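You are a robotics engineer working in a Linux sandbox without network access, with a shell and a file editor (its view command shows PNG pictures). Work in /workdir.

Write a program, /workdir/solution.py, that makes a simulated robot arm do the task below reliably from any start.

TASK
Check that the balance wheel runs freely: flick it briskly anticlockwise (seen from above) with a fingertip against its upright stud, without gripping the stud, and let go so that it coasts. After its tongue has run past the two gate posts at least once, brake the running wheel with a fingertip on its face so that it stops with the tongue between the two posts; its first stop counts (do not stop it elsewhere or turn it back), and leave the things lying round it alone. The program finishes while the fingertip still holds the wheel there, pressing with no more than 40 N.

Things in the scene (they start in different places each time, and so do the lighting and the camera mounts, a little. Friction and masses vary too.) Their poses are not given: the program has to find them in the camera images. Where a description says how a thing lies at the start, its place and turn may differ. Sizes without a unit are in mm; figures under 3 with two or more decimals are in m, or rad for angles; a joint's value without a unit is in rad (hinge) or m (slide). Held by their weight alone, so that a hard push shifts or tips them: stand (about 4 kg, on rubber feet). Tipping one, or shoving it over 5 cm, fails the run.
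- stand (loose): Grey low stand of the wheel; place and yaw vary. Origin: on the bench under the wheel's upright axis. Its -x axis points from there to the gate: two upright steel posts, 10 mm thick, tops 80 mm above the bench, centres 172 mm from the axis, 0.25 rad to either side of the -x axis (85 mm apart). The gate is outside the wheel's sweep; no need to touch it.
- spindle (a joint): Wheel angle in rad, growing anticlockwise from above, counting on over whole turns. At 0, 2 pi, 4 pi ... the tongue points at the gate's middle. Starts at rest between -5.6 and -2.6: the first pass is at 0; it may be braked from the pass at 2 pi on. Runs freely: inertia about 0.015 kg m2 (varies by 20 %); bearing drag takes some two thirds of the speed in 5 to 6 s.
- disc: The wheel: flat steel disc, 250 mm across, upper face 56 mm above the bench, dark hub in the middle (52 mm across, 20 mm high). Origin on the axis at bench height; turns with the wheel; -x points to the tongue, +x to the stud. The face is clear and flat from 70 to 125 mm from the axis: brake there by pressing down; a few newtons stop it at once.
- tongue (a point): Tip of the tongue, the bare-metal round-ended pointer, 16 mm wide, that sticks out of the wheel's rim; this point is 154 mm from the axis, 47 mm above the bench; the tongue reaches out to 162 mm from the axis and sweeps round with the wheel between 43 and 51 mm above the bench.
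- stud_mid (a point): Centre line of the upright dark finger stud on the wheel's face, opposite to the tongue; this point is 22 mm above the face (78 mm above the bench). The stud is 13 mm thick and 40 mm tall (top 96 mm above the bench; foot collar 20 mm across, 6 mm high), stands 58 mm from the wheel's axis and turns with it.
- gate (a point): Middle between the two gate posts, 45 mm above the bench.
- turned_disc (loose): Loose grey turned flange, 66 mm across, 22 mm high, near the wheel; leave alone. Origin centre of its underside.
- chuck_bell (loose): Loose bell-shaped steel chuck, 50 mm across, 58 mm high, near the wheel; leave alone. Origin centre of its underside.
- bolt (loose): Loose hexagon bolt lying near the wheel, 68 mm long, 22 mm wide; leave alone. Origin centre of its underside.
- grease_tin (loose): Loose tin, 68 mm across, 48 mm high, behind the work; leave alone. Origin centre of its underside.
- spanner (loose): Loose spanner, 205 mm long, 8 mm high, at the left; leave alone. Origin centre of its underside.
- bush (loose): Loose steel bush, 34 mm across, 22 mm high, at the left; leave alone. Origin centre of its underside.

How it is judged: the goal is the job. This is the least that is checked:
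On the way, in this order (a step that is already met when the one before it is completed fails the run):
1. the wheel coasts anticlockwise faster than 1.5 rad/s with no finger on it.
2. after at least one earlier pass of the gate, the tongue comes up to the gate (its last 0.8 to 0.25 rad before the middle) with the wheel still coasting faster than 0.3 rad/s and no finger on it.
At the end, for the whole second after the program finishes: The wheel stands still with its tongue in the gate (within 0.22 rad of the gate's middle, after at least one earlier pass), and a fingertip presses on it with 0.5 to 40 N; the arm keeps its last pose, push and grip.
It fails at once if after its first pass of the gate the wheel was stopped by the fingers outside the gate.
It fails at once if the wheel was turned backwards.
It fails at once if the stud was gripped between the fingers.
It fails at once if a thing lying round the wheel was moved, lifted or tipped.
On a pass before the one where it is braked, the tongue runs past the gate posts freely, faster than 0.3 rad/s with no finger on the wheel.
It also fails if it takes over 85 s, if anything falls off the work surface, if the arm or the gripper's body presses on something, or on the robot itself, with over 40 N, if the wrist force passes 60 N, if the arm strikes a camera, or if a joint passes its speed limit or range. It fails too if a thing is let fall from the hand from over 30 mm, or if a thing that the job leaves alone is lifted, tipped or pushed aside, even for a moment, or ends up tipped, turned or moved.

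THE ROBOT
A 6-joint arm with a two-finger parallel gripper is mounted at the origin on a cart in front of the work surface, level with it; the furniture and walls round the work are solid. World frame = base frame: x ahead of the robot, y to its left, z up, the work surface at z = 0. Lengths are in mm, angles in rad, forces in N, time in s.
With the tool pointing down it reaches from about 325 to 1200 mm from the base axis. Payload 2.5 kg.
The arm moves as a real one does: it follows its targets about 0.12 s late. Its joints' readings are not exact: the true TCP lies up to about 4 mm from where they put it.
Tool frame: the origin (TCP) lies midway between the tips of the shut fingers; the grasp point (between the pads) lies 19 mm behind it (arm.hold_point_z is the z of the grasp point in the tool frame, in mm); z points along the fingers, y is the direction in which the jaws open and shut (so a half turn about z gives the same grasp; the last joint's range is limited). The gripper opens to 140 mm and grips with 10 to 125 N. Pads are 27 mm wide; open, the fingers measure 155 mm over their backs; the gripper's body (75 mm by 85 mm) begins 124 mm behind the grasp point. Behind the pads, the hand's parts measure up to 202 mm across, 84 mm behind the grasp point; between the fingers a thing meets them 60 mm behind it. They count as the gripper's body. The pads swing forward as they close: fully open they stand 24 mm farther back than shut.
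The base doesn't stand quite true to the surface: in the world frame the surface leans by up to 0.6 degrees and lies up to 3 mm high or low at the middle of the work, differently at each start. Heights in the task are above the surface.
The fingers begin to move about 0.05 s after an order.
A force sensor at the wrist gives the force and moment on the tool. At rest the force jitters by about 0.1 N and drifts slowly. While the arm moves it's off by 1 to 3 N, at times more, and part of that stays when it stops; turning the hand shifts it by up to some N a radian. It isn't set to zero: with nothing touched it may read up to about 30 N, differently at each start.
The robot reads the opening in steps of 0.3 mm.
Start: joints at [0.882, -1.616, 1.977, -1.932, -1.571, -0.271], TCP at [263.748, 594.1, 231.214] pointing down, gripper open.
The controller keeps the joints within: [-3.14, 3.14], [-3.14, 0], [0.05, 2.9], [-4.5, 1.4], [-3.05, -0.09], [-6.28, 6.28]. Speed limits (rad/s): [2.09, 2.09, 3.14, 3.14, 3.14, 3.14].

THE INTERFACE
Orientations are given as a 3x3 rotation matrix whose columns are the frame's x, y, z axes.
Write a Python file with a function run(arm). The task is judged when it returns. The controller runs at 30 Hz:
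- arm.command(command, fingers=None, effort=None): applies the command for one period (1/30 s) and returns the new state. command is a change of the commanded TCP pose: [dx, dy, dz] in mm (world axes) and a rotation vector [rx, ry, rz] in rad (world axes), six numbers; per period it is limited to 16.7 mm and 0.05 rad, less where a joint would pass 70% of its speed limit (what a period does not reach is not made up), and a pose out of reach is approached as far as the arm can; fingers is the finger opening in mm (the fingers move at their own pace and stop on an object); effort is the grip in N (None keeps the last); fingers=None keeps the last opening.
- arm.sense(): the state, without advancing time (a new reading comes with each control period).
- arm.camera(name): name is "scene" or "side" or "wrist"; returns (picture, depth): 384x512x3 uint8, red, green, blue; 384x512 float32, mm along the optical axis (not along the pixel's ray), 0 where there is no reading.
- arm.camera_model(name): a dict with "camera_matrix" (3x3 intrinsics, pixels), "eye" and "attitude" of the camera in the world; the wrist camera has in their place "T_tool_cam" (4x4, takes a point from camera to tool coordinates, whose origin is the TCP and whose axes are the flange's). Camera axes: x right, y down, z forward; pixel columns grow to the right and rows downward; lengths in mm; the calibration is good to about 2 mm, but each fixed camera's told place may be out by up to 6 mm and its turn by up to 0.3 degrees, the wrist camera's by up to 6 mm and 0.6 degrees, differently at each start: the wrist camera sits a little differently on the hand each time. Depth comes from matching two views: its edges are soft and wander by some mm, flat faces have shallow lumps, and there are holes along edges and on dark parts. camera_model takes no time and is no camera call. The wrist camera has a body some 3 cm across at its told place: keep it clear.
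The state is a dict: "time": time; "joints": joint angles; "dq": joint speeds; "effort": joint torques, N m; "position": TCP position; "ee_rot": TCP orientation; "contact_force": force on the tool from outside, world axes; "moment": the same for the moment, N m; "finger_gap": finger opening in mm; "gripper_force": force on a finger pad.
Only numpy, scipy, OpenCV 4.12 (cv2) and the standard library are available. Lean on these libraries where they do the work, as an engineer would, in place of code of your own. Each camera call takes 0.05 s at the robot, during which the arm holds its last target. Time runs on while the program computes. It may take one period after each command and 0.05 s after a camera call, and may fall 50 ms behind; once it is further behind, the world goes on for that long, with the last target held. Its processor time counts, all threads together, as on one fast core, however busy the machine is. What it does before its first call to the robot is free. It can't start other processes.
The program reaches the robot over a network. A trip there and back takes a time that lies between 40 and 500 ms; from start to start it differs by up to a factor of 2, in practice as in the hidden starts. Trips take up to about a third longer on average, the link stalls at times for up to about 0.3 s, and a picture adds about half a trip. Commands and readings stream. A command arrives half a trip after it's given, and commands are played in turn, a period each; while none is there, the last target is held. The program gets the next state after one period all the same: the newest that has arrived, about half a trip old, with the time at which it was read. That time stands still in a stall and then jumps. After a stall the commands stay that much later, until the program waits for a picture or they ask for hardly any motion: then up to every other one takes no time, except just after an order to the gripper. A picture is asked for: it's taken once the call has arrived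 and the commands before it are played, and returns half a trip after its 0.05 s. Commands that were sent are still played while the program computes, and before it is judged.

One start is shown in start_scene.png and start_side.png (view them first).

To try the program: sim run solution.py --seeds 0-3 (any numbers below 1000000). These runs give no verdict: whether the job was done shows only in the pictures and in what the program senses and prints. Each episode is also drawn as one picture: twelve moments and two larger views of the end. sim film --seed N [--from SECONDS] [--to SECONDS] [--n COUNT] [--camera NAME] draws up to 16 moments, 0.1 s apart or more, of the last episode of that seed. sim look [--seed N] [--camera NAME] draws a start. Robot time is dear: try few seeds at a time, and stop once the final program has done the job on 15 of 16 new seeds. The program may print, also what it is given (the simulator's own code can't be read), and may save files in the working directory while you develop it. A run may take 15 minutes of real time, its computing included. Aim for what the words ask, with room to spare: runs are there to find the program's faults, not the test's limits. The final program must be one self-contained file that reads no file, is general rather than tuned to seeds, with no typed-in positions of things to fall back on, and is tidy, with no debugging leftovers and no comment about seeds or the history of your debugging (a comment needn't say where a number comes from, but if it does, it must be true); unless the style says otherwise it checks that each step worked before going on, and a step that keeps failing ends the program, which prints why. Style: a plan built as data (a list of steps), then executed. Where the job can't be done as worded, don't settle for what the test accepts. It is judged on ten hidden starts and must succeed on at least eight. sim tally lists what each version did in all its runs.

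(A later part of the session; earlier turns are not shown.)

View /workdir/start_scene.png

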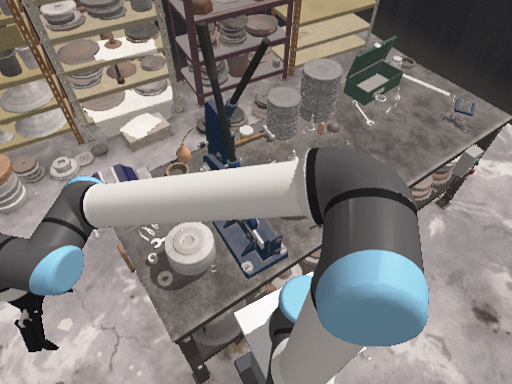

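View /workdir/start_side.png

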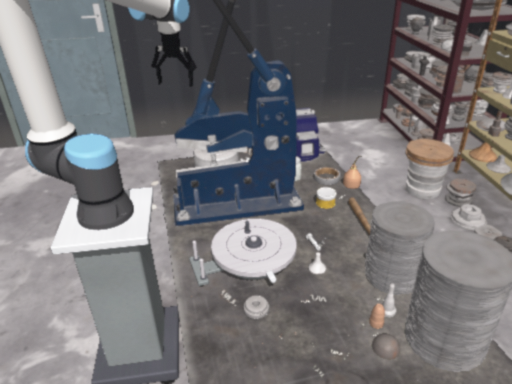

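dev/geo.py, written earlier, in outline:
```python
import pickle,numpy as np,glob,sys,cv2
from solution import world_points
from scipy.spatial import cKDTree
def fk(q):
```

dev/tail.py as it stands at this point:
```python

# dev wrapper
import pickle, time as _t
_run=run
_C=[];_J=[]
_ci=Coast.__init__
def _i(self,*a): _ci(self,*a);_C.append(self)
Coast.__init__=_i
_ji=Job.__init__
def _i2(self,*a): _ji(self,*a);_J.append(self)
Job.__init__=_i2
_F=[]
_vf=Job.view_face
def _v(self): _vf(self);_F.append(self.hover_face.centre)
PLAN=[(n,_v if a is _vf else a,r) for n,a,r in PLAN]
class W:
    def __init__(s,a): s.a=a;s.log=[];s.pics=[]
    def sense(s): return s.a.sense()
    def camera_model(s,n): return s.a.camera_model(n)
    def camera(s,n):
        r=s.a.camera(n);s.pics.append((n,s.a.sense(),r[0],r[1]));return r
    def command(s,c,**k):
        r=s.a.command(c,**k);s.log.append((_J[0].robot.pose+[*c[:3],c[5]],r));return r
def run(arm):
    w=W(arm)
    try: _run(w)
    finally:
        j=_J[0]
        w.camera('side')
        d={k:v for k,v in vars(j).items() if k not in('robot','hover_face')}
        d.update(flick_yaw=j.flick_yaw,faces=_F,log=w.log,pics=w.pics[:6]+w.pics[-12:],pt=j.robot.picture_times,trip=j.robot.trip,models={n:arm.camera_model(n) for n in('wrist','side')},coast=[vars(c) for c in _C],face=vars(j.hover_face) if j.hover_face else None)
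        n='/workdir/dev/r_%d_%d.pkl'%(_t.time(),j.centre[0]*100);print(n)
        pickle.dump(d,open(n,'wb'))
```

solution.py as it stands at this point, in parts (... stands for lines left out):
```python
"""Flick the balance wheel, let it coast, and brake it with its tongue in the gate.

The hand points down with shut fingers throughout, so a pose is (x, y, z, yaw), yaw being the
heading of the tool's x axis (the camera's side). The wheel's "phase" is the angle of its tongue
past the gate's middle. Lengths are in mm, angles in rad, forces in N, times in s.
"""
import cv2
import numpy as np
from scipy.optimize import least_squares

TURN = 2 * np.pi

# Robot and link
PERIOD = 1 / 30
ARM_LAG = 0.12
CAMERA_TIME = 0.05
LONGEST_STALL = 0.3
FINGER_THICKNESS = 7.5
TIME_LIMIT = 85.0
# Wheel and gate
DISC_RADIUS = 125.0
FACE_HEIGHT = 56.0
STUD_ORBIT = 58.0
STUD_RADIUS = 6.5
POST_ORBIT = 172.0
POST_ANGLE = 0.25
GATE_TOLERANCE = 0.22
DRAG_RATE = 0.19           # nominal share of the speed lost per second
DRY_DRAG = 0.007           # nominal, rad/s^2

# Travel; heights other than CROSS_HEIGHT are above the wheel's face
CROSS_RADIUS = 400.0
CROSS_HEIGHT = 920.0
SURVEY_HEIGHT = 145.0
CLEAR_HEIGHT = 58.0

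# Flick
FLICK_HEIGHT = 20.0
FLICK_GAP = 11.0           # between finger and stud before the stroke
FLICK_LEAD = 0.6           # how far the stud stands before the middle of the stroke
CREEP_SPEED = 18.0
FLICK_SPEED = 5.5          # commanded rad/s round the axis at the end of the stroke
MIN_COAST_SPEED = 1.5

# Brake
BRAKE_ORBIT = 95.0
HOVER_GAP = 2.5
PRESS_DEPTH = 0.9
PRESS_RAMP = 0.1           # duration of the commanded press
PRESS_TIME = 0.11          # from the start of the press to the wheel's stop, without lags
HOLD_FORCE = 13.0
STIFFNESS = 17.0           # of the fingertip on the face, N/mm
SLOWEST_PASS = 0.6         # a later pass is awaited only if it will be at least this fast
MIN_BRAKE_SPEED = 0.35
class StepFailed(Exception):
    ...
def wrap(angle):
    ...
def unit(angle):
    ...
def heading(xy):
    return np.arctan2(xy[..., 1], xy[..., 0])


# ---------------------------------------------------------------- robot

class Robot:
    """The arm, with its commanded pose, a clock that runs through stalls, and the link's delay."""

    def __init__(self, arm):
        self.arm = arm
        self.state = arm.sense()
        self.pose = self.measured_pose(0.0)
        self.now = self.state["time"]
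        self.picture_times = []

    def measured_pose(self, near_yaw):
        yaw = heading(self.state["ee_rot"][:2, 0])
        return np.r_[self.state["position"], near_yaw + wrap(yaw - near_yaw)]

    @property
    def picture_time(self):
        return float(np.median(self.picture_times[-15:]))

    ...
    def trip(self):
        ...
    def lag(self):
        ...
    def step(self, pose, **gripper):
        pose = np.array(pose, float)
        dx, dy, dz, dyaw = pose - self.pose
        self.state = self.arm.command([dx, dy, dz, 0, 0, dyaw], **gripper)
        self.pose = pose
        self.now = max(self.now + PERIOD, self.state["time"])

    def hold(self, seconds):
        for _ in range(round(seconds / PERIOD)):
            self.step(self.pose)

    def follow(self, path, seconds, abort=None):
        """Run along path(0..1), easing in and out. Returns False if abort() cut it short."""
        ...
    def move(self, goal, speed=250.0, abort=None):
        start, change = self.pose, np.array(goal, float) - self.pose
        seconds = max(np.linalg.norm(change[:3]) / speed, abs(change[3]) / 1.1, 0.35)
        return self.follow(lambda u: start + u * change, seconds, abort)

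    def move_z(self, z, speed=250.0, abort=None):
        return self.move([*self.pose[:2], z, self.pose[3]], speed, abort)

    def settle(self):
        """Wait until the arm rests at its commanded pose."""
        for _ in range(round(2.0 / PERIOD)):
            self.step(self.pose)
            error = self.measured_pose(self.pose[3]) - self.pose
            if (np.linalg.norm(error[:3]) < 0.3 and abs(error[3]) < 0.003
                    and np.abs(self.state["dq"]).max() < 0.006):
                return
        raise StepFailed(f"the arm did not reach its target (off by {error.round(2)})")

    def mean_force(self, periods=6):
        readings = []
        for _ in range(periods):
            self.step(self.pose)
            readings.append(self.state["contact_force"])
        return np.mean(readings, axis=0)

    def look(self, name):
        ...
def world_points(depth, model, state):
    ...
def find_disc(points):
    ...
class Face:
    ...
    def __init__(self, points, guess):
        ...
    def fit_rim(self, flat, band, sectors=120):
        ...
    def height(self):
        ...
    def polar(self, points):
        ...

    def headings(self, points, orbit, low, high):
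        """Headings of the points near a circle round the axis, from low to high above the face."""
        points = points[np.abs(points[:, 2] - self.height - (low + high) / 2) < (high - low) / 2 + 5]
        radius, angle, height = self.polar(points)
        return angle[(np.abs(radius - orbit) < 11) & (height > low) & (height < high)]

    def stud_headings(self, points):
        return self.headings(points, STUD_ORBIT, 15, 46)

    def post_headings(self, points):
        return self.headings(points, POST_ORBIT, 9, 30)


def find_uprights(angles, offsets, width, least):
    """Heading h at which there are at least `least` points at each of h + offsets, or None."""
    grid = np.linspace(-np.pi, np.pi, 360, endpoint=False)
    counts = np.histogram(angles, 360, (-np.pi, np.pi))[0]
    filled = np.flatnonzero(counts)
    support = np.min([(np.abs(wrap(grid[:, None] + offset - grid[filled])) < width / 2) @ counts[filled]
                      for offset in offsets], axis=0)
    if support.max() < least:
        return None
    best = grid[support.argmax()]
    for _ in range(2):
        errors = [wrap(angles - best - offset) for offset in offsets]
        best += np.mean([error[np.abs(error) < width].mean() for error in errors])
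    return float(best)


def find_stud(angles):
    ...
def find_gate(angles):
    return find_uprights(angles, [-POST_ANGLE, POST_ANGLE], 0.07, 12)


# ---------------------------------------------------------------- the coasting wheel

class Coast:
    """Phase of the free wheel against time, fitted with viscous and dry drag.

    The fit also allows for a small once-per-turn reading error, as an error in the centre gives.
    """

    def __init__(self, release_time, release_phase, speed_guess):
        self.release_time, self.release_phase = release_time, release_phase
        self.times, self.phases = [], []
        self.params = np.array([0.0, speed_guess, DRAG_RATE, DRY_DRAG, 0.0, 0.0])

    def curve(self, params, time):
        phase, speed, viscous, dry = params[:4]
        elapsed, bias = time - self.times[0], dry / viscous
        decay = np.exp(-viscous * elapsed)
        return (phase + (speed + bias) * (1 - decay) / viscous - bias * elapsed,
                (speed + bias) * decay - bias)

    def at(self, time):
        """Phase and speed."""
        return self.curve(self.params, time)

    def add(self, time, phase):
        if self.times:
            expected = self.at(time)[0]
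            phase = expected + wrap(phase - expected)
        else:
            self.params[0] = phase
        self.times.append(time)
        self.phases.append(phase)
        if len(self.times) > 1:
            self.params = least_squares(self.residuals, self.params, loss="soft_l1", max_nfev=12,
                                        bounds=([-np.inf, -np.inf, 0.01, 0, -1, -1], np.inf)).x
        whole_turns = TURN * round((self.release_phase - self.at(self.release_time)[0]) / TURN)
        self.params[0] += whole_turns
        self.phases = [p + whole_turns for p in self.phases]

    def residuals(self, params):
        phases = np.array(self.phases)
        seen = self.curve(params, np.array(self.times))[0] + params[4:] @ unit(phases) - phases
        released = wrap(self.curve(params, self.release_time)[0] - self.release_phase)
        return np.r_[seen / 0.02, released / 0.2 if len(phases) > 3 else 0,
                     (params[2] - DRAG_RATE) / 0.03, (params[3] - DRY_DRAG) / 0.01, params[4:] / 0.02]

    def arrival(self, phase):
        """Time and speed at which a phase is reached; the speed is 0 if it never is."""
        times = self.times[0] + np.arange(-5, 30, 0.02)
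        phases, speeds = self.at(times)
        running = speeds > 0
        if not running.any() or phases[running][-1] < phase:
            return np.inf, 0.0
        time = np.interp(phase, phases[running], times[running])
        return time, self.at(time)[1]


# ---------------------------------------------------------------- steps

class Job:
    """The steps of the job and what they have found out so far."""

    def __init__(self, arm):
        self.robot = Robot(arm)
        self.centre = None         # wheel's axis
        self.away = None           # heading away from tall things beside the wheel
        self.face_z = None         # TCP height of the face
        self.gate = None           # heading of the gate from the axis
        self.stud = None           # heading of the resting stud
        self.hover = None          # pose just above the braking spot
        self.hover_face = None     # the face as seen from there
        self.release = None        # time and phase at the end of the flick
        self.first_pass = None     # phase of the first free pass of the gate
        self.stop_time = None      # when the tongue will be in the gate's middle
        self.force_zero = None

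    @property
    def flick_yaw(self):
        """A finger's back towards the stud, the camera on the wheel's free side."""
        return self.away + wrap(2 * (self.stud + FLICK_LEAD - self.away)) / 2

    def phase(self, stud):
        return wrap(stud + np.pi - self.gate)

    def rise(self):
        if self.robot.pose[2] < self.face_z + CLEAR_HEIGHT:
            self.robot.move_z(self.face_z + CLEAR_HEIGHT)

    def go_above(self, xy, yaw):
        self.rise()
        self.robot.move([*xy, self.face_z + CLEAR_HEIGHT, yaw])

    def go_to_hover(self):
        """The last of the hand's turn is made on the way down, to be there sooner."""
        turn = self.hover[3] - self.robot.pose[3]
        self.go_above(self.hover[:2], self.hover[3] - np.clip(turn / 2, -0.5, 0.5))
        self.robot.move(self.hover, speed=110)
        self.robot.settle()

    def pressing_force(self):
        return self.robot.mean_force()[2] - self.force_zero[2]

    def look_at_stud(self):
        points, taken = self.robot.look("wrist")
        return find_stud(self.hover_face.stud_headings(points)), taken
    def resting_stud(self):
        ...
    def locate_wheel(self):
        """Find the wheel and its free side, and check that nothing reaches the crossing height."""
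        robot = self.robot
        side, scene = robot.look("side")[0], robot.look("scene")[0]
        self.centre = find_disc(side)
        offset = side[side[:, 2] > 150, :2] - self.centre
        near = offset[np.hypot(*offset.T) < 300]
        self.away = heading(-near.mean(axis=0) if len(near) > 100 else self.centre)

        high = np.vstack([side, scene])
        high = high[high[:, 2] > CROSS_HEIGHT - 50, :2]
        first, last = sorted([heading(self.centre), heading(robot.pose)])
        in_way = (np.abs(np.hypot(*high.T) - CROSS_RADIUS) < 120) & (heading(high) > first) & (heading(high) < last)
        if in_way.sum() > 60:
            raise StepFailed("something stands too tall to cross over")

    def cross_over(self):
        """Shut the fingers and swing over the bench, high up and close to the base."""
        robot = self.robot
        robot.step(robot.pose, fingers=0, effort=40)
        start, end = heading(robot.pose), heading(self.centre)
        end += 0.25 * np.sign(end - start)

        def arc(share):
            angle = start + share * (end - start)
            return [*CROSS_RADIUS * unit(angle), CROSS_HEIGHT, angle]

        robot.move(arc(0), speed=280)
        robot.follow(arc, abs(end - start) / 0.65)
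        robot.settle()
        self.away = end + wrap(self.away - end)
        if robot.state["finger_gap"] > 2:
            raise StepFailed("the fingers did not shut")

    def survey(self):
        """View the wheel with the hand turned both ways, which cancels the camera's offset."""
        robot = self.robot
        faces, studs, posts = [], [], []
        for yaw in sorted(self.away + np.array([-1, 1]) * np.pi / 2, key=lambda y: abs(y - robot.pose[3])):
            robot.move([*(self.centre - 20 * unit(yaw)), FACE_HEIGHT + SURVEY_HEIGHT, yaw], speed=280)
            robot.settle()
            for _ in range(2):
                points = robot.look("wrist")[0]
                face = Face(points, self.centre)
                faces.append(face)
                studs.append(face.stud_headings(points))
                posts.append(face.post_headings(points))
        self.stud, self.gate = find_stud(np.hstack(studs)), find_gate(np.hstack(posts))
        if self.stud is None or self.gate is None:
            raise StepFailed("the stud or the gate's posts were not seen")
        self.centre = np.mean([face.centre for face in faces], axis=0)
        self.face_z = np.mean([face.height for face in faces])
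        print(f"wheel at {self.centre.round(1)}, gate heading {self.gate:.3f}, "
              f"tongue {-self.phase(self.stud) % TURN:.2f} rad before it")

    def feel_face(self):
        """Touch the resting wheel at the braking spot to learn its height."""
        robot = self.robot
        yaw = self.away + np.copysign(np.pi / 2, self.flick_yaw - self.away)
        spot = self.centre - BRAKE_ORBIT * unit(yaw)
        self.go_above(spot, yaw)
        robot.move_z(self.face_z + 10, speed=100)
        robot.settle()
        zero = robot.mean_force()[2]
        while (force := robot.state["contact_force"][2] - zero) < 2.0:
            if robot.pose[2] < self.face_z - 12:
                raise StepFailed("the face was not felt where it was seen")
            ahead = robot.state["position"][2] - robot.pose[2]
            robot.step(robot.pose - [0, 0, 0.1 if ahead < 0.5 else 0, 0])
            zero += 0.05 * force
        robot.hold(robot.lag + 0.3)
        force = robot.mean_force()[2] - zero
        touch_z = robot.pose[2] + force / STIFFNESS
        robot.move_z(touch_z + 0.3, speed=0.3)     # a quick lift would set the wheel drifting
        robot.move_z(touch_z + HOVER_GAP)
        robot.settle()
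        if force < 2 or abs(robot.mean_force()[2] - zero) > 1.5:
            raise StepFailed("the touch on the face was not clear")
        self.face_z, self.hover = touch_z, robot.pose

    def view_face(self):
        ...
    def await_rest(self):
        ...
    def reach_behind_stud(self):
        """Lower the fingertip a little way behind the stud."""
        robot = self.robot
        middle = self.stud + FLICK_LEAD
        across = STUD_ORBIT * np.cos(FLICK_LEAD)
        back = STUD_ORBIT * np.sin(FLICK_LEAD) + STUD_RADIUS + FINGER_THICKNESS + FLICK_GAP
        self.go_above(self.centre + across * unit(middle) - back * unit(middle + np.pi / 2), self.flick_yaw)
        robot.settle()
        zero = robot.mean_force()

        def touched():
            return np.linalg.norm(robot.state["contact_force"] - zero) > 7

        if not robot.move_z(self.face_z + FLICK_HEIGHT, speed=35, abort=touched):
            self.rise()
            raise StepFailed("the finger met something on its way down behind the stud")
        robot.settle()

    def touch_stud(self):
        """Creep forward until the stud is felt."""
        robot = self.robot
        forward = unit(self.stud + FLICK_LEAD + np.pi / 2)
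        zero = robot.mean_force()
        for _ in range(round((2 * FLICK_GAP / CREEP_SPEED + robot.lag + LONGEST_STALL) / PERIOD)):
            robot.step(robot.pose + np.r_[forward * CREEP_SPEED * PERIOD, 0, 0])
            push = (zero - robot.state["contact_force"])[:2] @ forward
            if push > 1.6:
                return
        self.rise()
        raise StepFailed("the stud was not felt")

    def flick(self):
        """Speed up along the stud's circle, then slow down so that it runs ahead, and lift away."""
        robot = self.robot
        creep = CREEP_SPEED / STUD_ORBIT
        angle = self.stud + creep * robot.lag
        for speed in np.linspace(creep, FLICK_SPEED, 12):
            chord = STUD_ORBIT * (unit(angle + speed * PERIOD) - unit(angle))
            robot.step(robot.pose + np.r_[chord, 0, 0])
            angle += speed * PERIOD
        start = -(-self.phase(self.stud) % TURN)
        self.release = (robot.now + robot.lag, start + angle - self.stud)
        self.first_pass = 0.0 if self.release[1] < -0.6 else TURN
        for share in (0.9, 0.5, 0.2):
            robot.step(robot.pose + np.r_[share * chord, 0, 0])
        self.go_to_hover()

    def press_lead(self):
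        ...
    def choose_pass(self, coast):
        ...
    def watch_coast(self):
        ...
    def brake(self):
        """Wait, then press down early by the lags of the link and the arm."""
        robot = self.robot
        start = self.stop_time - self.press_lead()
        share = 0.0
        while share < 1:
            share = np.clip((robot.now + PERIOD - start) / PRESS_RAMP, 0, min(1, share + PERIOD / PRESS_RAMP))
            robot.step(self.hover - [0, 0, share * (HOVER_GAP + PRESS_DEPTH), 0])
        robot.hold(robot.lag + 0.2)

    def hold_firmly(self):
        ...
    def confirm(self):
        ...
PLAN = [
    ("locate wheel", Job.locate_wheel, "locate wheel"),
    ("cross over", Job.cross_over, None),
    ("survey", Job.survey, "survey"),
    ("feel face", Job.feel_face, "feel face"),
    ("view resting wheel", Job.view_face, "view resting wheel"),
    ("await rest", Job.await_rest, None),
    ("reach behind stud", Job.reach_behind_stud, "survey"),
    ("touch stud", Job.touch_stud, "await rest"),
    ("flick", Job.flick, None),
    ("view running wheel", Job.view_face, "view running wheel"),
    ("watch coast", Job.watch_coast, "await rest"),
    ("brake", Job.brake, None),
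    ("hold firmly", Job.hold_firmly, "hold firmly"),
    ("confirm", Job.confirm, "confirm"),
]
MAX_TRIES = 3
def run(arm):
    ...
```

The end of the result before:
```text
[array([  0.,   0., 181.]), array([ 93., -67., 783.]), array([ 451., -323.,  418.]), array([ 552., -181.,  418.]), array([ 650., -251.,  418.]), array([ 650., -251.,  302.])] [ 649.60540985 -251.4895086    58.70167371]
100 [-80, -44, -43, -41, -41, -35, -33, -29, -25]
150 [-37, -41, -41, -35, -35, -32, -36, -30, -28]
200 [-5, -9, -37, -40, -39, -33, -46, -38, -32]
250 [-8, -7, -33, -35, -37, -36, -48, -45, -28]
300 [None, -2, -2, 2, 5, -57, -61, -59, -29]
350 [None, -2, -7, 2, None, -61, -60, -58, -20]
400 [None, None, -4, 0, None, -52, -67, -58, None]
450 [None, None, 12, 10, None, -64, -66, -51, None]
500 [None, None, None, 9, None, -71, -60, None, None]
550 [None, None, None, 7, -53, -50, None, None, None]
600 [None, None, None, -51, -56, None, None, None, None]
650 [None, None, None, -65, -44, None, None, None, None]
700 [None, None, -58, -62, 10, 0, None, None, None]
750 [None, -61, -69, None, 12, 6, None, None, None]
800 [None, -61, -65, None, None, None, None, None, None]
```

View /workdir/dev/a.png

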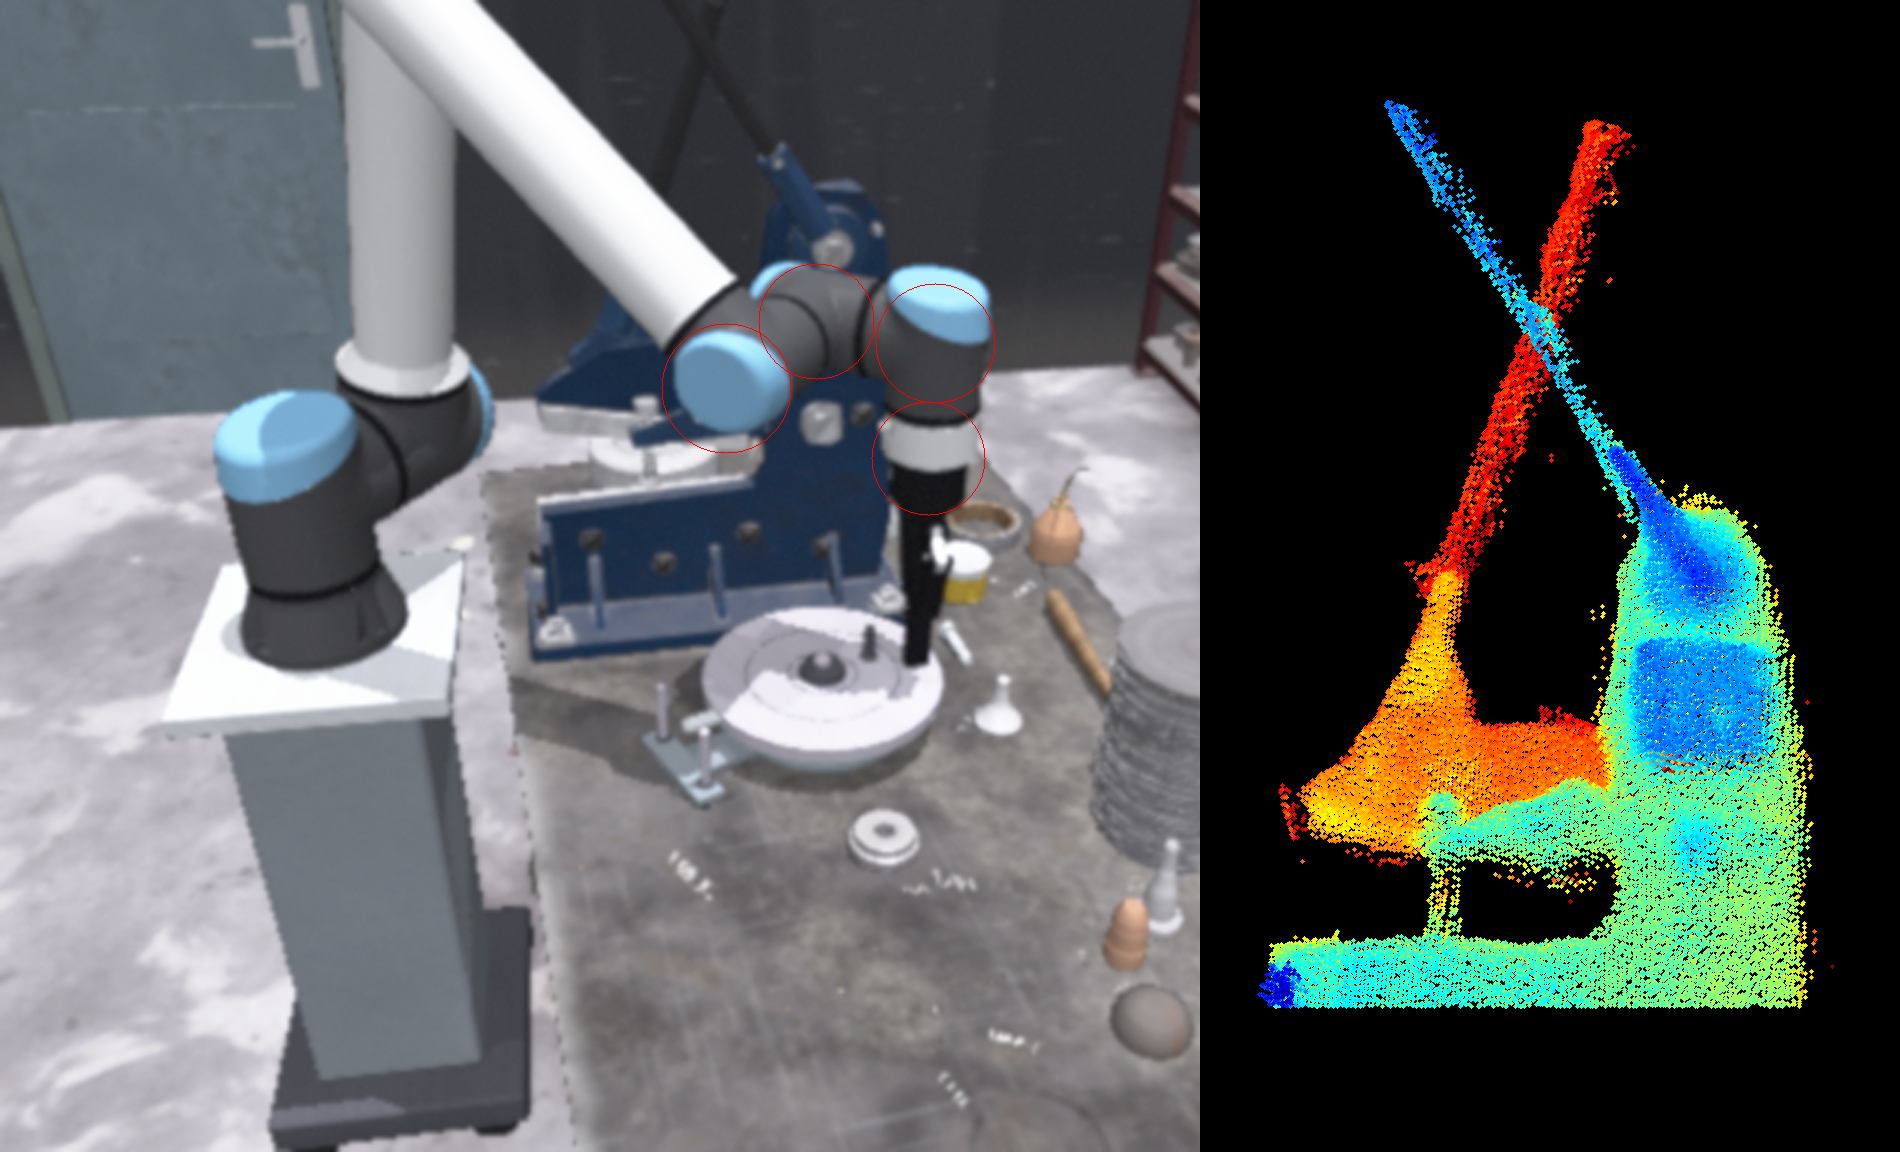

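```bash
cd /workdir; cat > dev/clr.py <<'E'
from geo import *
from solution import unit,wrap
T=cKDTree(press())
def clear(p):
    x,y,z,yaw=p;q1=np.arctan2(y,x)-np.arcsin(174.15/np.hypot(x,y));e=np.r_[unit(q1),0];n=np.r_[unit(q1-np.pi/2),0];o=np.array([x,y,z]);Z=np.array([0,0,1.]);X=np.r_[unit(yaw),0];Y=np.r_[unit(yaw-np.pi/2),0]
    S={'tip':(o+10*Z,15),'k1':(o+120*Z+45*Y,22),'k2':(o+120*Z-45*Y,22),'body':(o+190*Z,48),'fl':(o+260*Z,48),'w3':(o+320*Z,50),'w3t':(o+380*Z,55),'cam':(o+223*Z+78*X-8*Y,22),'mid':(o+360*Z-60*e,50),'w2':(o+360*Z-135*e,55),'w1':(o+360*Z-120*e+100*n,55)}
    return min((int(T.query(c)[0]-r),k) for k,(c,r) in S.items())
def seg(a,b): return min(clear(np.array(a)+(np.array(b)-a)*u) for u in np.linspace(0,1,40))
for c in ([450,-200],[490,-200],[525,-210],[560,-200],[450,-230],[560,-230],[480,-260]):
    c=np.array(c,float);away=-1.65;az=np.arctan2(c[1],c[0]);A=away+np.pi/2;B=away-np.pi/2
    top=lambda d:[*400*unit(az-d),920,az-d]
    sv=lambda y,off=0,h=201:[*(c-20*unit(y)+off*unit(away)),h,y]
    print(c,'descent old',seg(top(.25),sv(A)),'new',seg(top(.6),sv(A,40)),'survey',seg(sv(A),sv(B)),seg(sv(A,40),sv(B,40)),'hover',[seg([*(c-95*unit(y)),115,y],[*(c-95*unit(y)),58,y]) for y in(A,B)])
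    o=[]
    for st in np.arange(0,6.28,.5):
        yaw=away+wrap(2*(st+.6-away))/2;f=unit(st+.6+np.pi/2)
        pts=[[*(c+58*unit(st)-25*f),z,yaw] for z in(115,77)]+[[*(c+58*unit(st+a)-14*f),77,yaw] for a in np.arange(0,1.3,.2)]+[[*(c+58*unit(st+1.2)-14*f+17*unit(st+1.1+1.57)),z,yaw] for z in(77,115)]
        o.append(min(clear(p) for p in pts))
    print('   flick',o)
E
python3 dev/clr.py
```

```text
[ 450. -200.] descent old (5, 'w2') new (51, 'w2') survey (63, 'w2') (79, 'w2') hover [(67, 'w2'), (56, 'w2')]
   flick [(8, 'w2'), (7, 'w2'), (1, 'w2'), (-8, 'w2'), (5, 'w2'), (29, 'w2'), (53, 'w2'), (72, 'w2'), (84, 'w2'), (70, 'w2'), (49, 'w2'), (27, 'w2'), (11, 'w2')]
[ 490. -200.] descent old (-6, 'w2') new (41, 'w2') survey (41, 'w2') (63, 'w2') hover [(52, 'w2'), (33, 'w2')]
   flick [(8, 'w2'), (6, 'w2'), (1, 'w2'), (-4, 'w2'), (-11, 'w2'), (8, 'w2'), (34, 'w2'), (58, 'w2'), (82, 'w2'), (66, 'w2'), (54, 'mid'), (38, 'mid'), (17, 'w2')]
[ 525. -210.] descent old (-5, 'w2') new (42, 'w2') survey (32, 'w2') (61, 'w2') hover [(50, 'w2'), (25, 'w2')]
   flick [(27, 'mid'), (18, 'w2'), (12, 'mid'), (9, 'mid'), (0, 'w2'), (7, 'w2'), (31, 'w2'), (60, 'w2'), (72, 'w2'), (53, 'w2'), (38, 'w2'), (32, 'w2'), (25, 'mid')]
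[ 560. -200.] descent old (-12, 'w2') new (35, 'w2') survey (18, 'w2') (45, 'w2') hover [(40, 'w2'), (12, 'w2')]
   flick [(6, 'mid'), (0, 'w2'), (-5, 'w2'), (-12, 'mid'), (0, 'w3t'), (3, 'w2'), (23, 'w2'), (53, 'w2'), (52, 'w2'), (33, 'w2'), (15, 'w2'), (7, 'w2'), (7, 'mid')]
[ 450. -230.] descent old (22, 'w2') new (69, 'w2') survey (73, 'w2') (96, 'w2') hover [(82, 'w2'), (68, 'w2')]
   flick [(30, 'w2'), (29, 'w2'), (24, 'w2'), (14, 'w2'), (19, 'w2'), (42, 'w2'), (66, 'w2'), (90, 'w2'), (110, 'w2'), (96, 'w2'), (75, 'w2'), (53, 'w2'), (35, 'w2')]
[ 560. -230.] descent old (8, 'w2') new (56, 'w2') survey (38, 'w2') (67, 'w2') hover [(65, 'w2'), (37, 'w2')]
   flick [(28, 'w2'), (19, 'w2'), (3, 'w2'), (11, 'mid'), (20, 'mid'), (28, 'w2'), (48, 'w2'), (79, 'w2'), (73, 'w2'), (54, 'w2'), (35, 'w2'), (21, 'w2'), (22, 'w2')]
[ 480. -260.] descent old (34, 'w2') new (82, 'w2') survey (78, 'w2') (107, 'w2') hover [(94, 'w2'), (72, 'w2')]
   flick [(57, 'w2'), (54, 'w2'), (50, 'w2'), (42, 'w2'), (35, 'w2'), (50, 'w2'), (76, 'w2'), (105, 'w2'), (119, 'w2'), (101, 'w2'), (84, 'w2'), (76, 'w2'), (65, 'w2')]
```

```bash
cd /workdir; mv dev/r_* dev/old; python3 - <<'E'
s=open('solution.py').read()
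def rep(a,b):
    global s
    assert s.count(a)==1,a
    s=s.replace(a,b)
def between(a,b,new):
    global s
    i=s.index(a);j=s.index(b,i);s=s[:i]+new+s[j:]
between('The hand points down','"""\nimport','''The hand points down with shut fingers, so a pose is (x, y, z, yaw, lean): yaw is the heading of
the tool's x axis (the camera's side), lean tilts the wrist away from tall things beside the wheel.
The wheel's "phase" is the angle of its tongue past the gate's middle.
Lengths are in mm, angles in rad, forces in N, times in s.
''')
rep("import least_squares\n","import least_squares\nfrom scipy.spatial.transform import Rotation\n")
rep("GATE_TOLERANCE = 0.22\n","GATE_TOLERANCE = 0.22\nSTART_PHASES = (-5.6, -2.6)\n")
rep("SURVEY_HEIGHT = 145.0\n","CROSS_BEYOND = 0.6         # the swing ends this far past the wheel, for room on the way down\nSURVEY_HEIGHT = 145.0\nSURVEY_ASIDE = 50.0        # towards the wheel's free side\n")
rep("CREEP_SPEED = 18.0\n","FLICK_LEAN = 0.18\nCREEP_SPEED = 18.0\n")
rep("HOVER_GAP = 2.5\n","BRAKE_BEARING = 1.25       # of the braking spot from the wheel's free side\nHOVER_GAP = 2.5\n")
between("        self.pose = self.measured_pose(0.0)","    @property\n    def picture_time",'''        self.pose = np.r_[self.state["position"], heading(self.state["ee_rot"][:2, 0]), 0.0]
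        self.lean_heading = 0.0
        self.now = self.state["time"]
        self.picture_times = []

    def attitude(self, pose):
        yaw, lean = pose[3:]
        tilt = Rotation.from_rotvec(lean * np.r_[unit(self.lean_heading + np.pi / 2), 0])
        return tilt * Rotation.from_euler("xz", [np.pi, yaw])

''')
rep('''        dx, dy, dz, dyaw = pose - self.pose
        self.state = self.arm.command([dx, dy, dz, 0, 0, dyaw], **gripper)
''','''        turn = (self.attitude(pose) * self.attitude(self.pose).inv()).as_rotvec()
        self.state = self.arm.command(np.r_[pose[:3] - self.pose[:3], turn], **gripper)
''')
rep('''    def hold(self, seconds):''','''    def shift(self, dx=0.0, dy=0.0, dz=0.0):
        self.step(self.pose + [dx, dy, dz, 0, 0])

    def hold(self, seconds):''')
rep("abs(change[3]) / 1.1","np.linalg.norm(change[3:]) / 1.1")
rep("[*self.pose[:2], z, self.pose[3]]","[*self.pose[:2], z, *self.pose[3:]]")
between("            error = self.measured_pose","    def mean_force",'''            distance = np.linalg.norm(self.state["position"] - self.pose[:3])
            angle = (Rotation.from_matrix(self.state["ee_rot"]) * self.attitude(self.pose).inv()).magnitude()
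            if distance < 0.3 and angle < 0.003 and np.abs(self.state["dq"]).max() < 0.006:
                return
        raise StepFailed(f"the arm stays {distance:.1f} mm and {angle:.3f} rad off its target")

''')
between("    def post_headings","\n\ndef find_uprights",'''    def post_headings(self, points):
        """Like stud_headings, but only where nothing rises above or behind: posts stand free."""
        posts = self.headings(points, POST_ORBIT, 9, 30)
        clutter = np.r_[self.headings(points, POST_ORBIT, 34, 100), self.headings(points, POST_ORBIT + 27, 9, 100)]
        crowd = np.histogram(clutter, 120, (-np.pi, np.pi))[0]
        crowd = crowd + np.roll(crowd, 1) + np.roll(crowd, -1)
        return posts[crowd[((posts + np.pi) / TURN * 120).astype(int) % 120] < 15]
''')
rep("    def stud_headings(self, points):\n","    def stud_headings(self, points):\n        \"\"\"Headings of the points that may belong to the stud.\"\"\"\n")
rep("Like stud_headings, but only where nothing rises above or behind: posts stand free.","Headings of the points that may belong to a post: nothing rises above or behind them.")
between("    def go_above","    def pressing_force",'''    def go_above(self, xy, yaw, lean=0.0):
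        self.rise()
        self.robot.move([*xy, self.face_z + CLEAR_HEIGHT, yaw, lean])

    def go_to_hover(self):
        """The last of the hand's turn is made on the way down, to be there sooner."""
        yaw, lean = self.robot.pose[3:]
        self.go_above(self.hover[:2], self.hover[3] - np.clip((self.hover[3] - yaw) / 2, -0.5, 0.5), lean)
        self.robot.move(self.hover, speed=110)
        self.robot.settle()

''')
rep("end += 0.25 * np.sign","end += CROSS_BEYOND * np.sign")
rep("CROSS_HEIGHT, angle]","CROSS_HEIGHT, angle, 0]")
rep("self.away = end + wrap(self.away - end)","robot.lean_heading = self.away = end + wrap(self.away - end)")
rep('''            robot.move([*(self.centre - 20 * unit(yaw)), FACE_HEIGHT + SURVEY_HEIGHT, yaw], speed=280)
''','''            place = self.centre + SURVEY_ASIDE * unit(self.away) - 20 * unit(yaw)
            robot.move([*place, FACE_HEIGHT + SURVEY_HEIGHT, yaw, 0], speed=280)
''')
rep('''        self.centre = np.mean([face.centre''','''        start = self.start_phase()
        if self.release is None and not START_PHASES[0] - 0.3 < start < START_PHASES[1] + 0.3:
            raise StepFailed(f"a start at {start:.2f} rad is not plausible: stud or gate was mistaken")
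        self.centre = np.mean([face.centre''')
rep('''{self.gate:.3f}, "
              f"tongue {-self.phase(self.stud) % TURN:.2f} rad before it")''','''{self.gate:.3f}, tongue {-start:.2f} rad before it")''')
rep('''    def rise(self):''','''    def start_phase(self):
        """Phase of the resting wheel, counted so that the next pass of the gate is at 0."""
        return self.phase(self.stud) % TURN - TURN

    def rise(self):''')
rep('''        start = -(-self.phase(self.stud) % TURN)
        self.release = (robot.now + robot.lag, start + angle''','''        self.release = (robot.now + robot.lag, self.start_phase() + angle''')
rep("np.copysign(np.pi / 2, self.flick_yaw","np.copysign(np.pi - BRAKE_BEARING, self.flick_yaw")
rep("robot.step(robot.pose - [0, 0, 0.1 if ahead < 0.5 else 0, 0])","robot.shift(dz=-0.1 if ahead < 0.5 else 0)")
rep('''        self.go_above(self.centre + across * unit(middle) - back * unit(middle + np.pi / 2), self.flick_yaw)
''','''        place = self.centre + across * unit(middle) - back * unit(middle + np.pi / 2)
        self.go_above(place, self.flick_yaw, FLICK_LEAN)
''')
rep("robot.step(robot.pose + np.r_[forward * CREEP_SPEED * PERIOD, 0, 0])","robot.shift(*forward * CREEP_SPEED * PERIOD)")
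rep("robot.step(robot.pose + np.r_[chord, 0, 0])","robot.shift(*chord)")
rep("robot.step(robot.pose + np.r_[share * chord, 0, 0])","robot.shift(*share * chord)")
rep("PRESS_DEPTH), 0])","PRESS_DEPTH), 0, 0])")
open('solution.py','w').write(s)
t=open('dev/tail.py').read().replace("_J[0].robot.pose+[*c[:3],c[5]]","_J[0].robot.pose+[*c[:3],0,0]")
open('dev/tail.py','w').write(t)
open('dev/an.py','a').write('''    from geo import fk,press,cKDTree
    T=cKDTree(press());best=(999,)
    for c,s in d['log'][::2]:
        o=fk(s['joints']);R,p=s['ee_rot'],s['position'];w1,w2,w3=[o[i][:3,3] for i in(2,3,4)];e=(w3-w2)/120
        q=np.vstack([np.array([[0,45,-120],[0,-45,-120],[0,0,-190],[0,0,-260],[0,0,-320],[0,0,-380],[78,-8,-223]])@R.T+p,(w2+w3)/2,w2-15*e,(w1+w2)/2]);rad=np.array([22,22,48,48,50,55,22,50,55,55])
        dd=T.query(q)[0]-rad;best=min(best,(int(dd.min()),int(dd.argmin()),round(s['time'],1)))
    print('clearance',best,'posts',[len(f.post_headings(P)) for f,P in zip(FF,PP)],'raw',[len(f.headings(P,172,9,30)) for f,P in zip(FF,PP)])
''')
E
cat solution.py dev/tail.py > dev/w.py; sim run dev/w.py --seeds 102,3,9; python3 dev/an.py dev/r_*.pkl
```

```text
seed 102: stopped at 6.19 s: the arm or the gripper's body pressed on something with over 40 N (arm upper on lever_shear_c0) (6.19 s)
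  peaks (forces smoothed over 0.04 s; joint_speed as a share of its limit): {'wrist_N': 3.45, 'joint_speed': 0.4}
seed 3: stopped at 6.02 s: the arm or the gripper's body pressed on something with over 40 N (arm upper on lever_shear_c6) (6.02 s)
  peaks (forces smoothed over 0.04 s; joint_speed as a share of its limit): {'wrist_N': 1.25, 'joint_speed': 0.39}
seed 9: stopped at 6.09 s: the arm or the gripper's body pressed on something with over 40 N (arm upper on lever_shear_c0) (6.09 s)
  peaks (forces smoothed over 0.04 s; joint_speed as a share of its limit): {'wrist_N': 1.75, 'joint_speed': 0.39}
seed 3 drawn, picture: /workdir/pics/film_21_3.png
seed 9 drawn, picture: /workdir/pics/film_21_9.png
seed 102 drawn, picture: /workdir/pics/film_21_102.png
3 run
Traceback (most recent call last):
  File "/workdir/dev/an.py", line 6, in <module>
    d=pickle.load(open(f,'rb'));print('==',f,'trip',round(d['trip'],3))
                  ~~~~^^^^^^^^
FileNotFoundError: [Errno 2] No such file or directory: 'dev/r_*.pkl'
```

```bash
cd /workdir; cat > dev/sh.py <<'E'
from geo import *
from solution import unit
A=[]
for f in sorted(glob.glob('dev/cap_*.pkl')):
    d=pickle.load(open(f,'rb'))
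    for n in('side','scene'): A.append((world_points(d[n][1],d[n][2],None),d['s']['joints'][0]))
for f in glob.glob('dev/old/r_*'):
    d=pickle.load(open(f,'rb'));n,s,im,dep=d['pics'][-1];A.append((world_points(dep,d['models']['side'],s),s['joints'][0]))
    print(d['centre'].round(),'min q1',min(s['joints'][0] for c,s in d['log']).round(2))
t=np.zeros((700,1400,3),np.uint8)
for i,(P,q) in enumerate(A):
    P=P[(P[:,2]>95)&(P[:,2]<300)&(np.hypot(*P[:,:2].T)<420)];P=P[cKDTree(P).query(P,6)[0][:,-1]<10]
    if i<6:
        for p in P: cv2.circle(t,(int(1050+p[0]),int(350-p[1])),1,(0,255,0) if p[2]<170 else (0,128,255),-1)
    P=P[~((P[:,0]>225)&(abs(P[:,1])<130))]
    for p in P: cv2.circle(t,(int(350+p[:2]@unit(q)),int(350-p[:2]@unit(q+np.pi/2))),1,(0,255,0) if i<6 else (0,128,255),-1)
t[::50,::3]=150;t[::3,::50]=150
cv2.imwrite('dev/a.png',t)
E
python3 dev/sh.py; sim film --seed 3 --from 5.7 --to 6.05 --n 4 --camera side
```

View /workdir/dev/a.png

View /workdir/pics/film_21_3.png

```text
[ 456. -317.] min q1 -1.32
[ 550. -255.] min q1 -1.11
[ 488. -255.] min q1 -1.19
[ 457. -306.] min q1 -1.28
[ 483. -350.] min q1 -1.33
[ 488. -255.] min q1 -1.19
[ 496. -285.] min q1 -1.22
[ 532. -344.] min q1 -1.26
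picture: /workdir/pics/part_3_3.png
```

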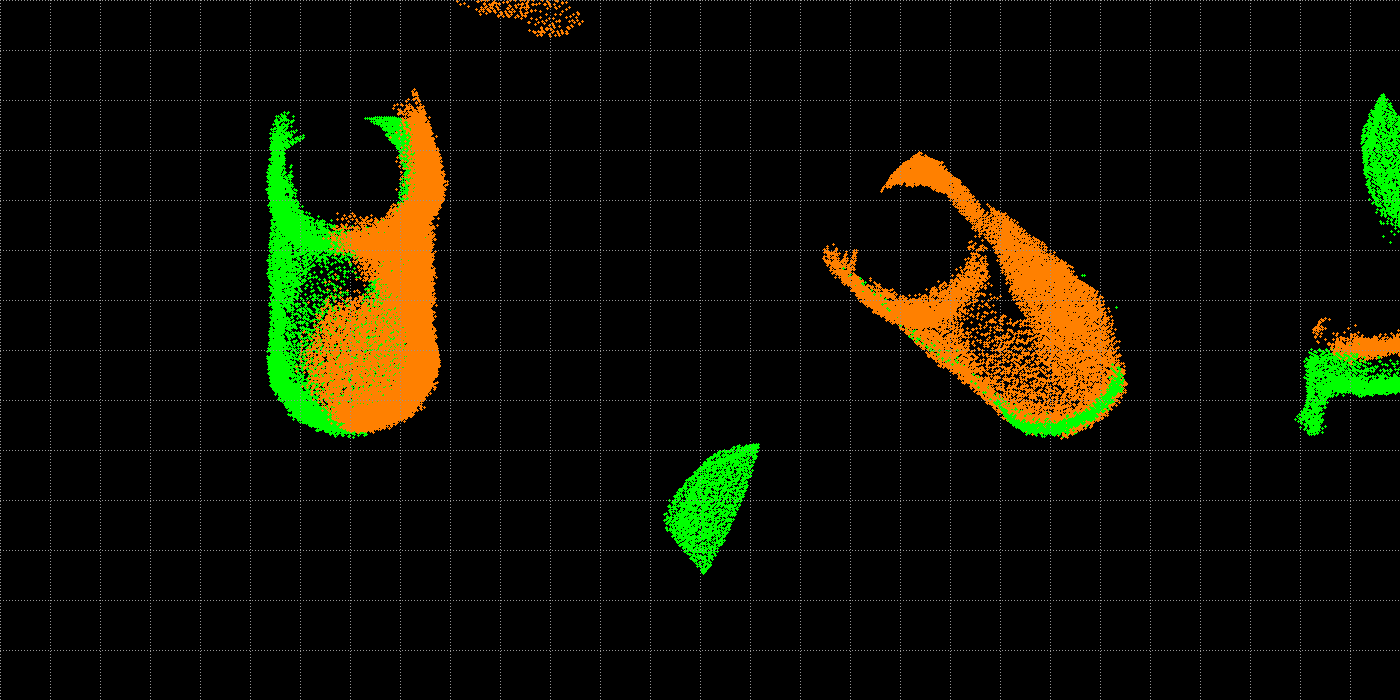

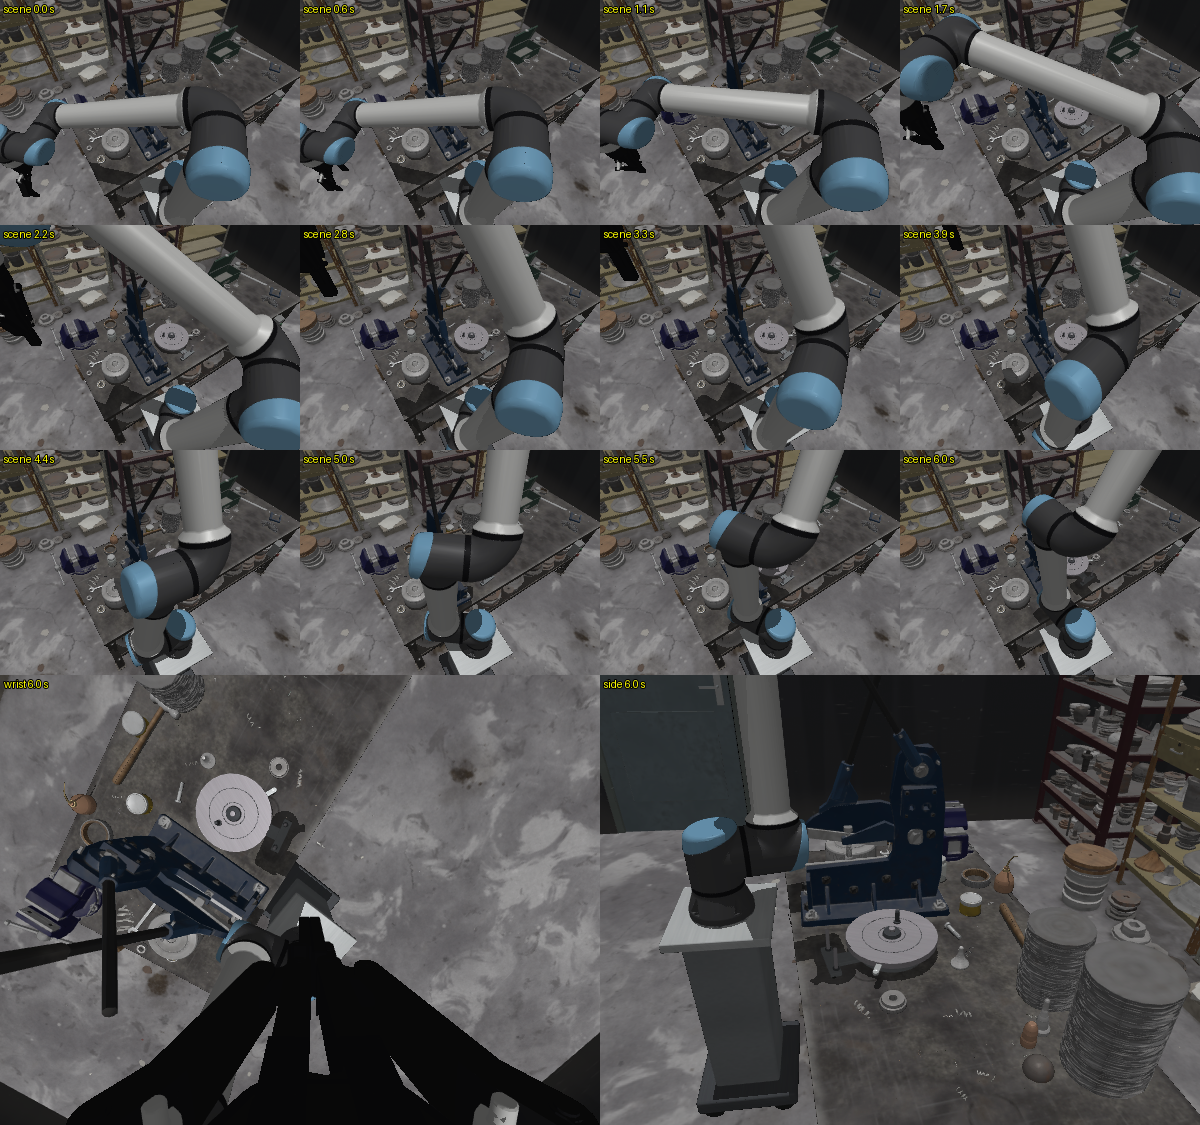

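```bash
cd /workdir; python3 - <<'E'
s=open('solution.py').read()
def rep(a,b):
    global s
    assert s.count(a)==1,a
    s=s.replace(a,b)
def between(a,b,new):
    global s
    i=s.index(a);j=s.index(b,i);s=s[:i]+new+s[j:]
between("CROSS_BEYOND =","CLEAR_HEIGHT =","SURVEY_HEIGHT = 145.0\n")
rep("CLEAR_HEIGHT = 58.0\n",'''CLEAR_HEIGHT = 58.0

# Keeping the wrist off tall things beside the wheel. The last three are scaled by the crowding,
# since needless travel to the free side would turn the shoulder towards those things instead.
TALL = 320.0
DESCENT_ROOM = 290.0       # from tall things, on the way down
SURVEY_ASIDE = 50.0
FLICK_LEAN = 0.18
BRAKE_ASIDE = 0.35         # turn of the braking spot towards the free side
''')
rep("FLICK_LEAN = 0.18\nCREEP","CREEP")
between("BRAKE_BEARING =","HOVER_GAP =","")
rep("        self.face_z = None ","        self.room = None           # distance from the axis to them\n        self.face_z = None ")
rep('''    @property
    def flick_yaw''','''    @property
    def crowding(self):
        """0 with ample room beside the wheel, 1 with tall things close by."""
        return np.clip((270 - self.room) / 90, 0, 1)

    @property
    def flick_yaw''')
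between("        offset = side[side","\n        high = np.vstack",'''        offset = side[side[:, 2] > TALL, :2] - self.centre
        distance = np.hypot(*offset.T)
        self.room = np.sort(distance)[50]          # the very nearest points may be stray readings
        self.away = heading(-offset[distance < self.room + 80].mean(axis=0))
''')
rep('swing over the bench, high up and close to the base."""','swing over the bench, high up and close to the base, then move out."""')
between("        start, end = heading(robot.pose)","\n        def arc",'''        descent = self.centre + max(DESCENT_ROOM - self.room, 0) * unit(self.away)
        start, end = heading(robot.pose), heading(descent)
        end -= 0.12 * np.sign(end - start)
''')
rep("        robot.settle()\n        robot.lean_heading","        robot.move([*descent, CROSS_HEIGHT - 300, end, 0], speed=280)\n        robot.settle()\n        robot.lean_heading")
rep("self.centre + SURVEY_ASIDE * unit","self.centre + self.crowding * SURVEY_ASIDE * unit")
rep("np.pi - BRAKE_BEARING,","np.pi / 2 + self.crowding * BRAKE_ASIDE,")
rep("self.flick_yaw, FLICK_LEAN)","self.flick_yaw, self.crowding * FLICK_LEAN)")
open('solution.py','w').write(s)
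E
cat > dev/clr.py <<'E'
from geo import *
import solution as S
from solution import *
T=cKDTree(press())
d=pickle.load(open(sorted(glob.glob('dev/cap_*'))[1],'rb'))
class A:
    def sense(s):return d['s']
    def camera(s,n):return d[n][:2]
    def camera_model(s,n):return d[n][2]
def clear(r,p):
    R=r.attitude(p).as_matrix();o=p[:3];Z=-R[:,2];X=R[:,0];Y=R[:,1];w=o+360*Z
    q1=np.arctan2(w[1],w[0])-np.arcsin(174.15/np.hypot(*w[:2]));n=np.r_[unit(q1-np.pi/2),0];e=np.cross(Z,n);e/=np.linalg.norm(e)
    C=np.array([o+10*Z,o+120*Z+45*Y,o+120*Z-45*Y,o+190*Z,o+260*Z,o+320*Z,o+380*Z,o+223*Z+78*X-8*Y,w-60*e,w-135*e,w-120*e+100*n])
    return (T.query(C)[0]-[15,22,22,48,48,50,55,22,50,55,55]).min(),q1
for c in ([450,-200],[490,-200],[525,-210],[560,-200],[450,-240],[560,-240],[450,-280],[520,-280],[450,-320],[450,-365],[560,-365]):
    c=np.array(c,float);S.find_disc=lambda P:c
    j=Job(A());r=j.robot;j.locate_wheel();L=[]
    def step(p,**k): r.pose=np.array(p,float);L.append(r.pose)
    r.step=step;r.settle=lambda:0;r.state=dict(r.state,finger_gap=0)
    def rep(n):
        v=np.array([clear(r,p) for p in L[::2]]);L.clear();return f'{n} {v[:,0].min():.0f}/{v[:,1].min():.2f}'
    j.cross_over();out=[rep('cross')]
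    for yaw in j.away+np.array([1,-1])*np.pi/2: r.move([*(c+j.crowding*SURVEY_ASIDE*unit(j.away)-20*unit(yaw)),201,yaw,0])
    out.append(rep('survey'));p0=r.pose;j.face_z=57;j.gate=np.pi
    for st in np.arange(0,6.28,.4):
        j.stud=st;r.pose=p0;yaw=j.away+np.copysign(np.pi/2+j.crowding*BRAKE_ASIDE,j.flick_yaw-j.away)
        j.go_above(c-95*unit(yaw),yaw);r.move_z(59);j.hover=r.pose;j.reach_behind_stud()
        r.move(r.pose+np.r_[15*unit(st+.6+np.pi/2),0,0,0]);j.flick()
    print(c,round(j.room),round(j.away,2),round(j.crowding,2),*out,rep('work'))
E
python3 dev/clr.py
```

```text
[ 450. -200.] 166 -2.05 1.0 cross 118/-1.02 survey 45/-1.02 work 38/-1.09
[ 490. -200.] 150 -1.96 1.0 cross 118/-0.98 survey 52/-0.97 work 36/-1.00
[ 525. -210.] 150 -1.88 1.0 cross 118/-0.95 survey 56/-0.92 work 48/-0.95
[ 560. -200.] 135 -1.69 1.0 cross 118/-0.91 survey 54/-0.85 work 23/-0.88
[ 450. -240.] 202 -1.98 0.75 cross 118/-1.00 survey 61/-1.00 work 57/-1.09
[ 560. -240.] 175 -1.67 1.0 cross 118/-0.90 survey 84/-0.84 work 48/-0.93
[ 450. -280.] 238 -1.93 0.35 cross 118/-0.98 survey 75/-0.98 work 71/-1.08
[ 520. -280.] 219 -1.81 0.56 cross 118/-0.94 survey 88/-0.89 work 71/-0.98
[ 450. -320.] 276 -1.89 0.0 cross 118/-0.97 survey 87/-0.96 work 85/-1.09
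[ 450. -365.] 319 -1.85 0.0 cross 118/-1.01 survey 122/-1.01 work 124/-1.12
[ 560. -365.] 300 -1.63 0.0 cross 118/-0.91 survey 138/-0.86 work 90/-0.96
```

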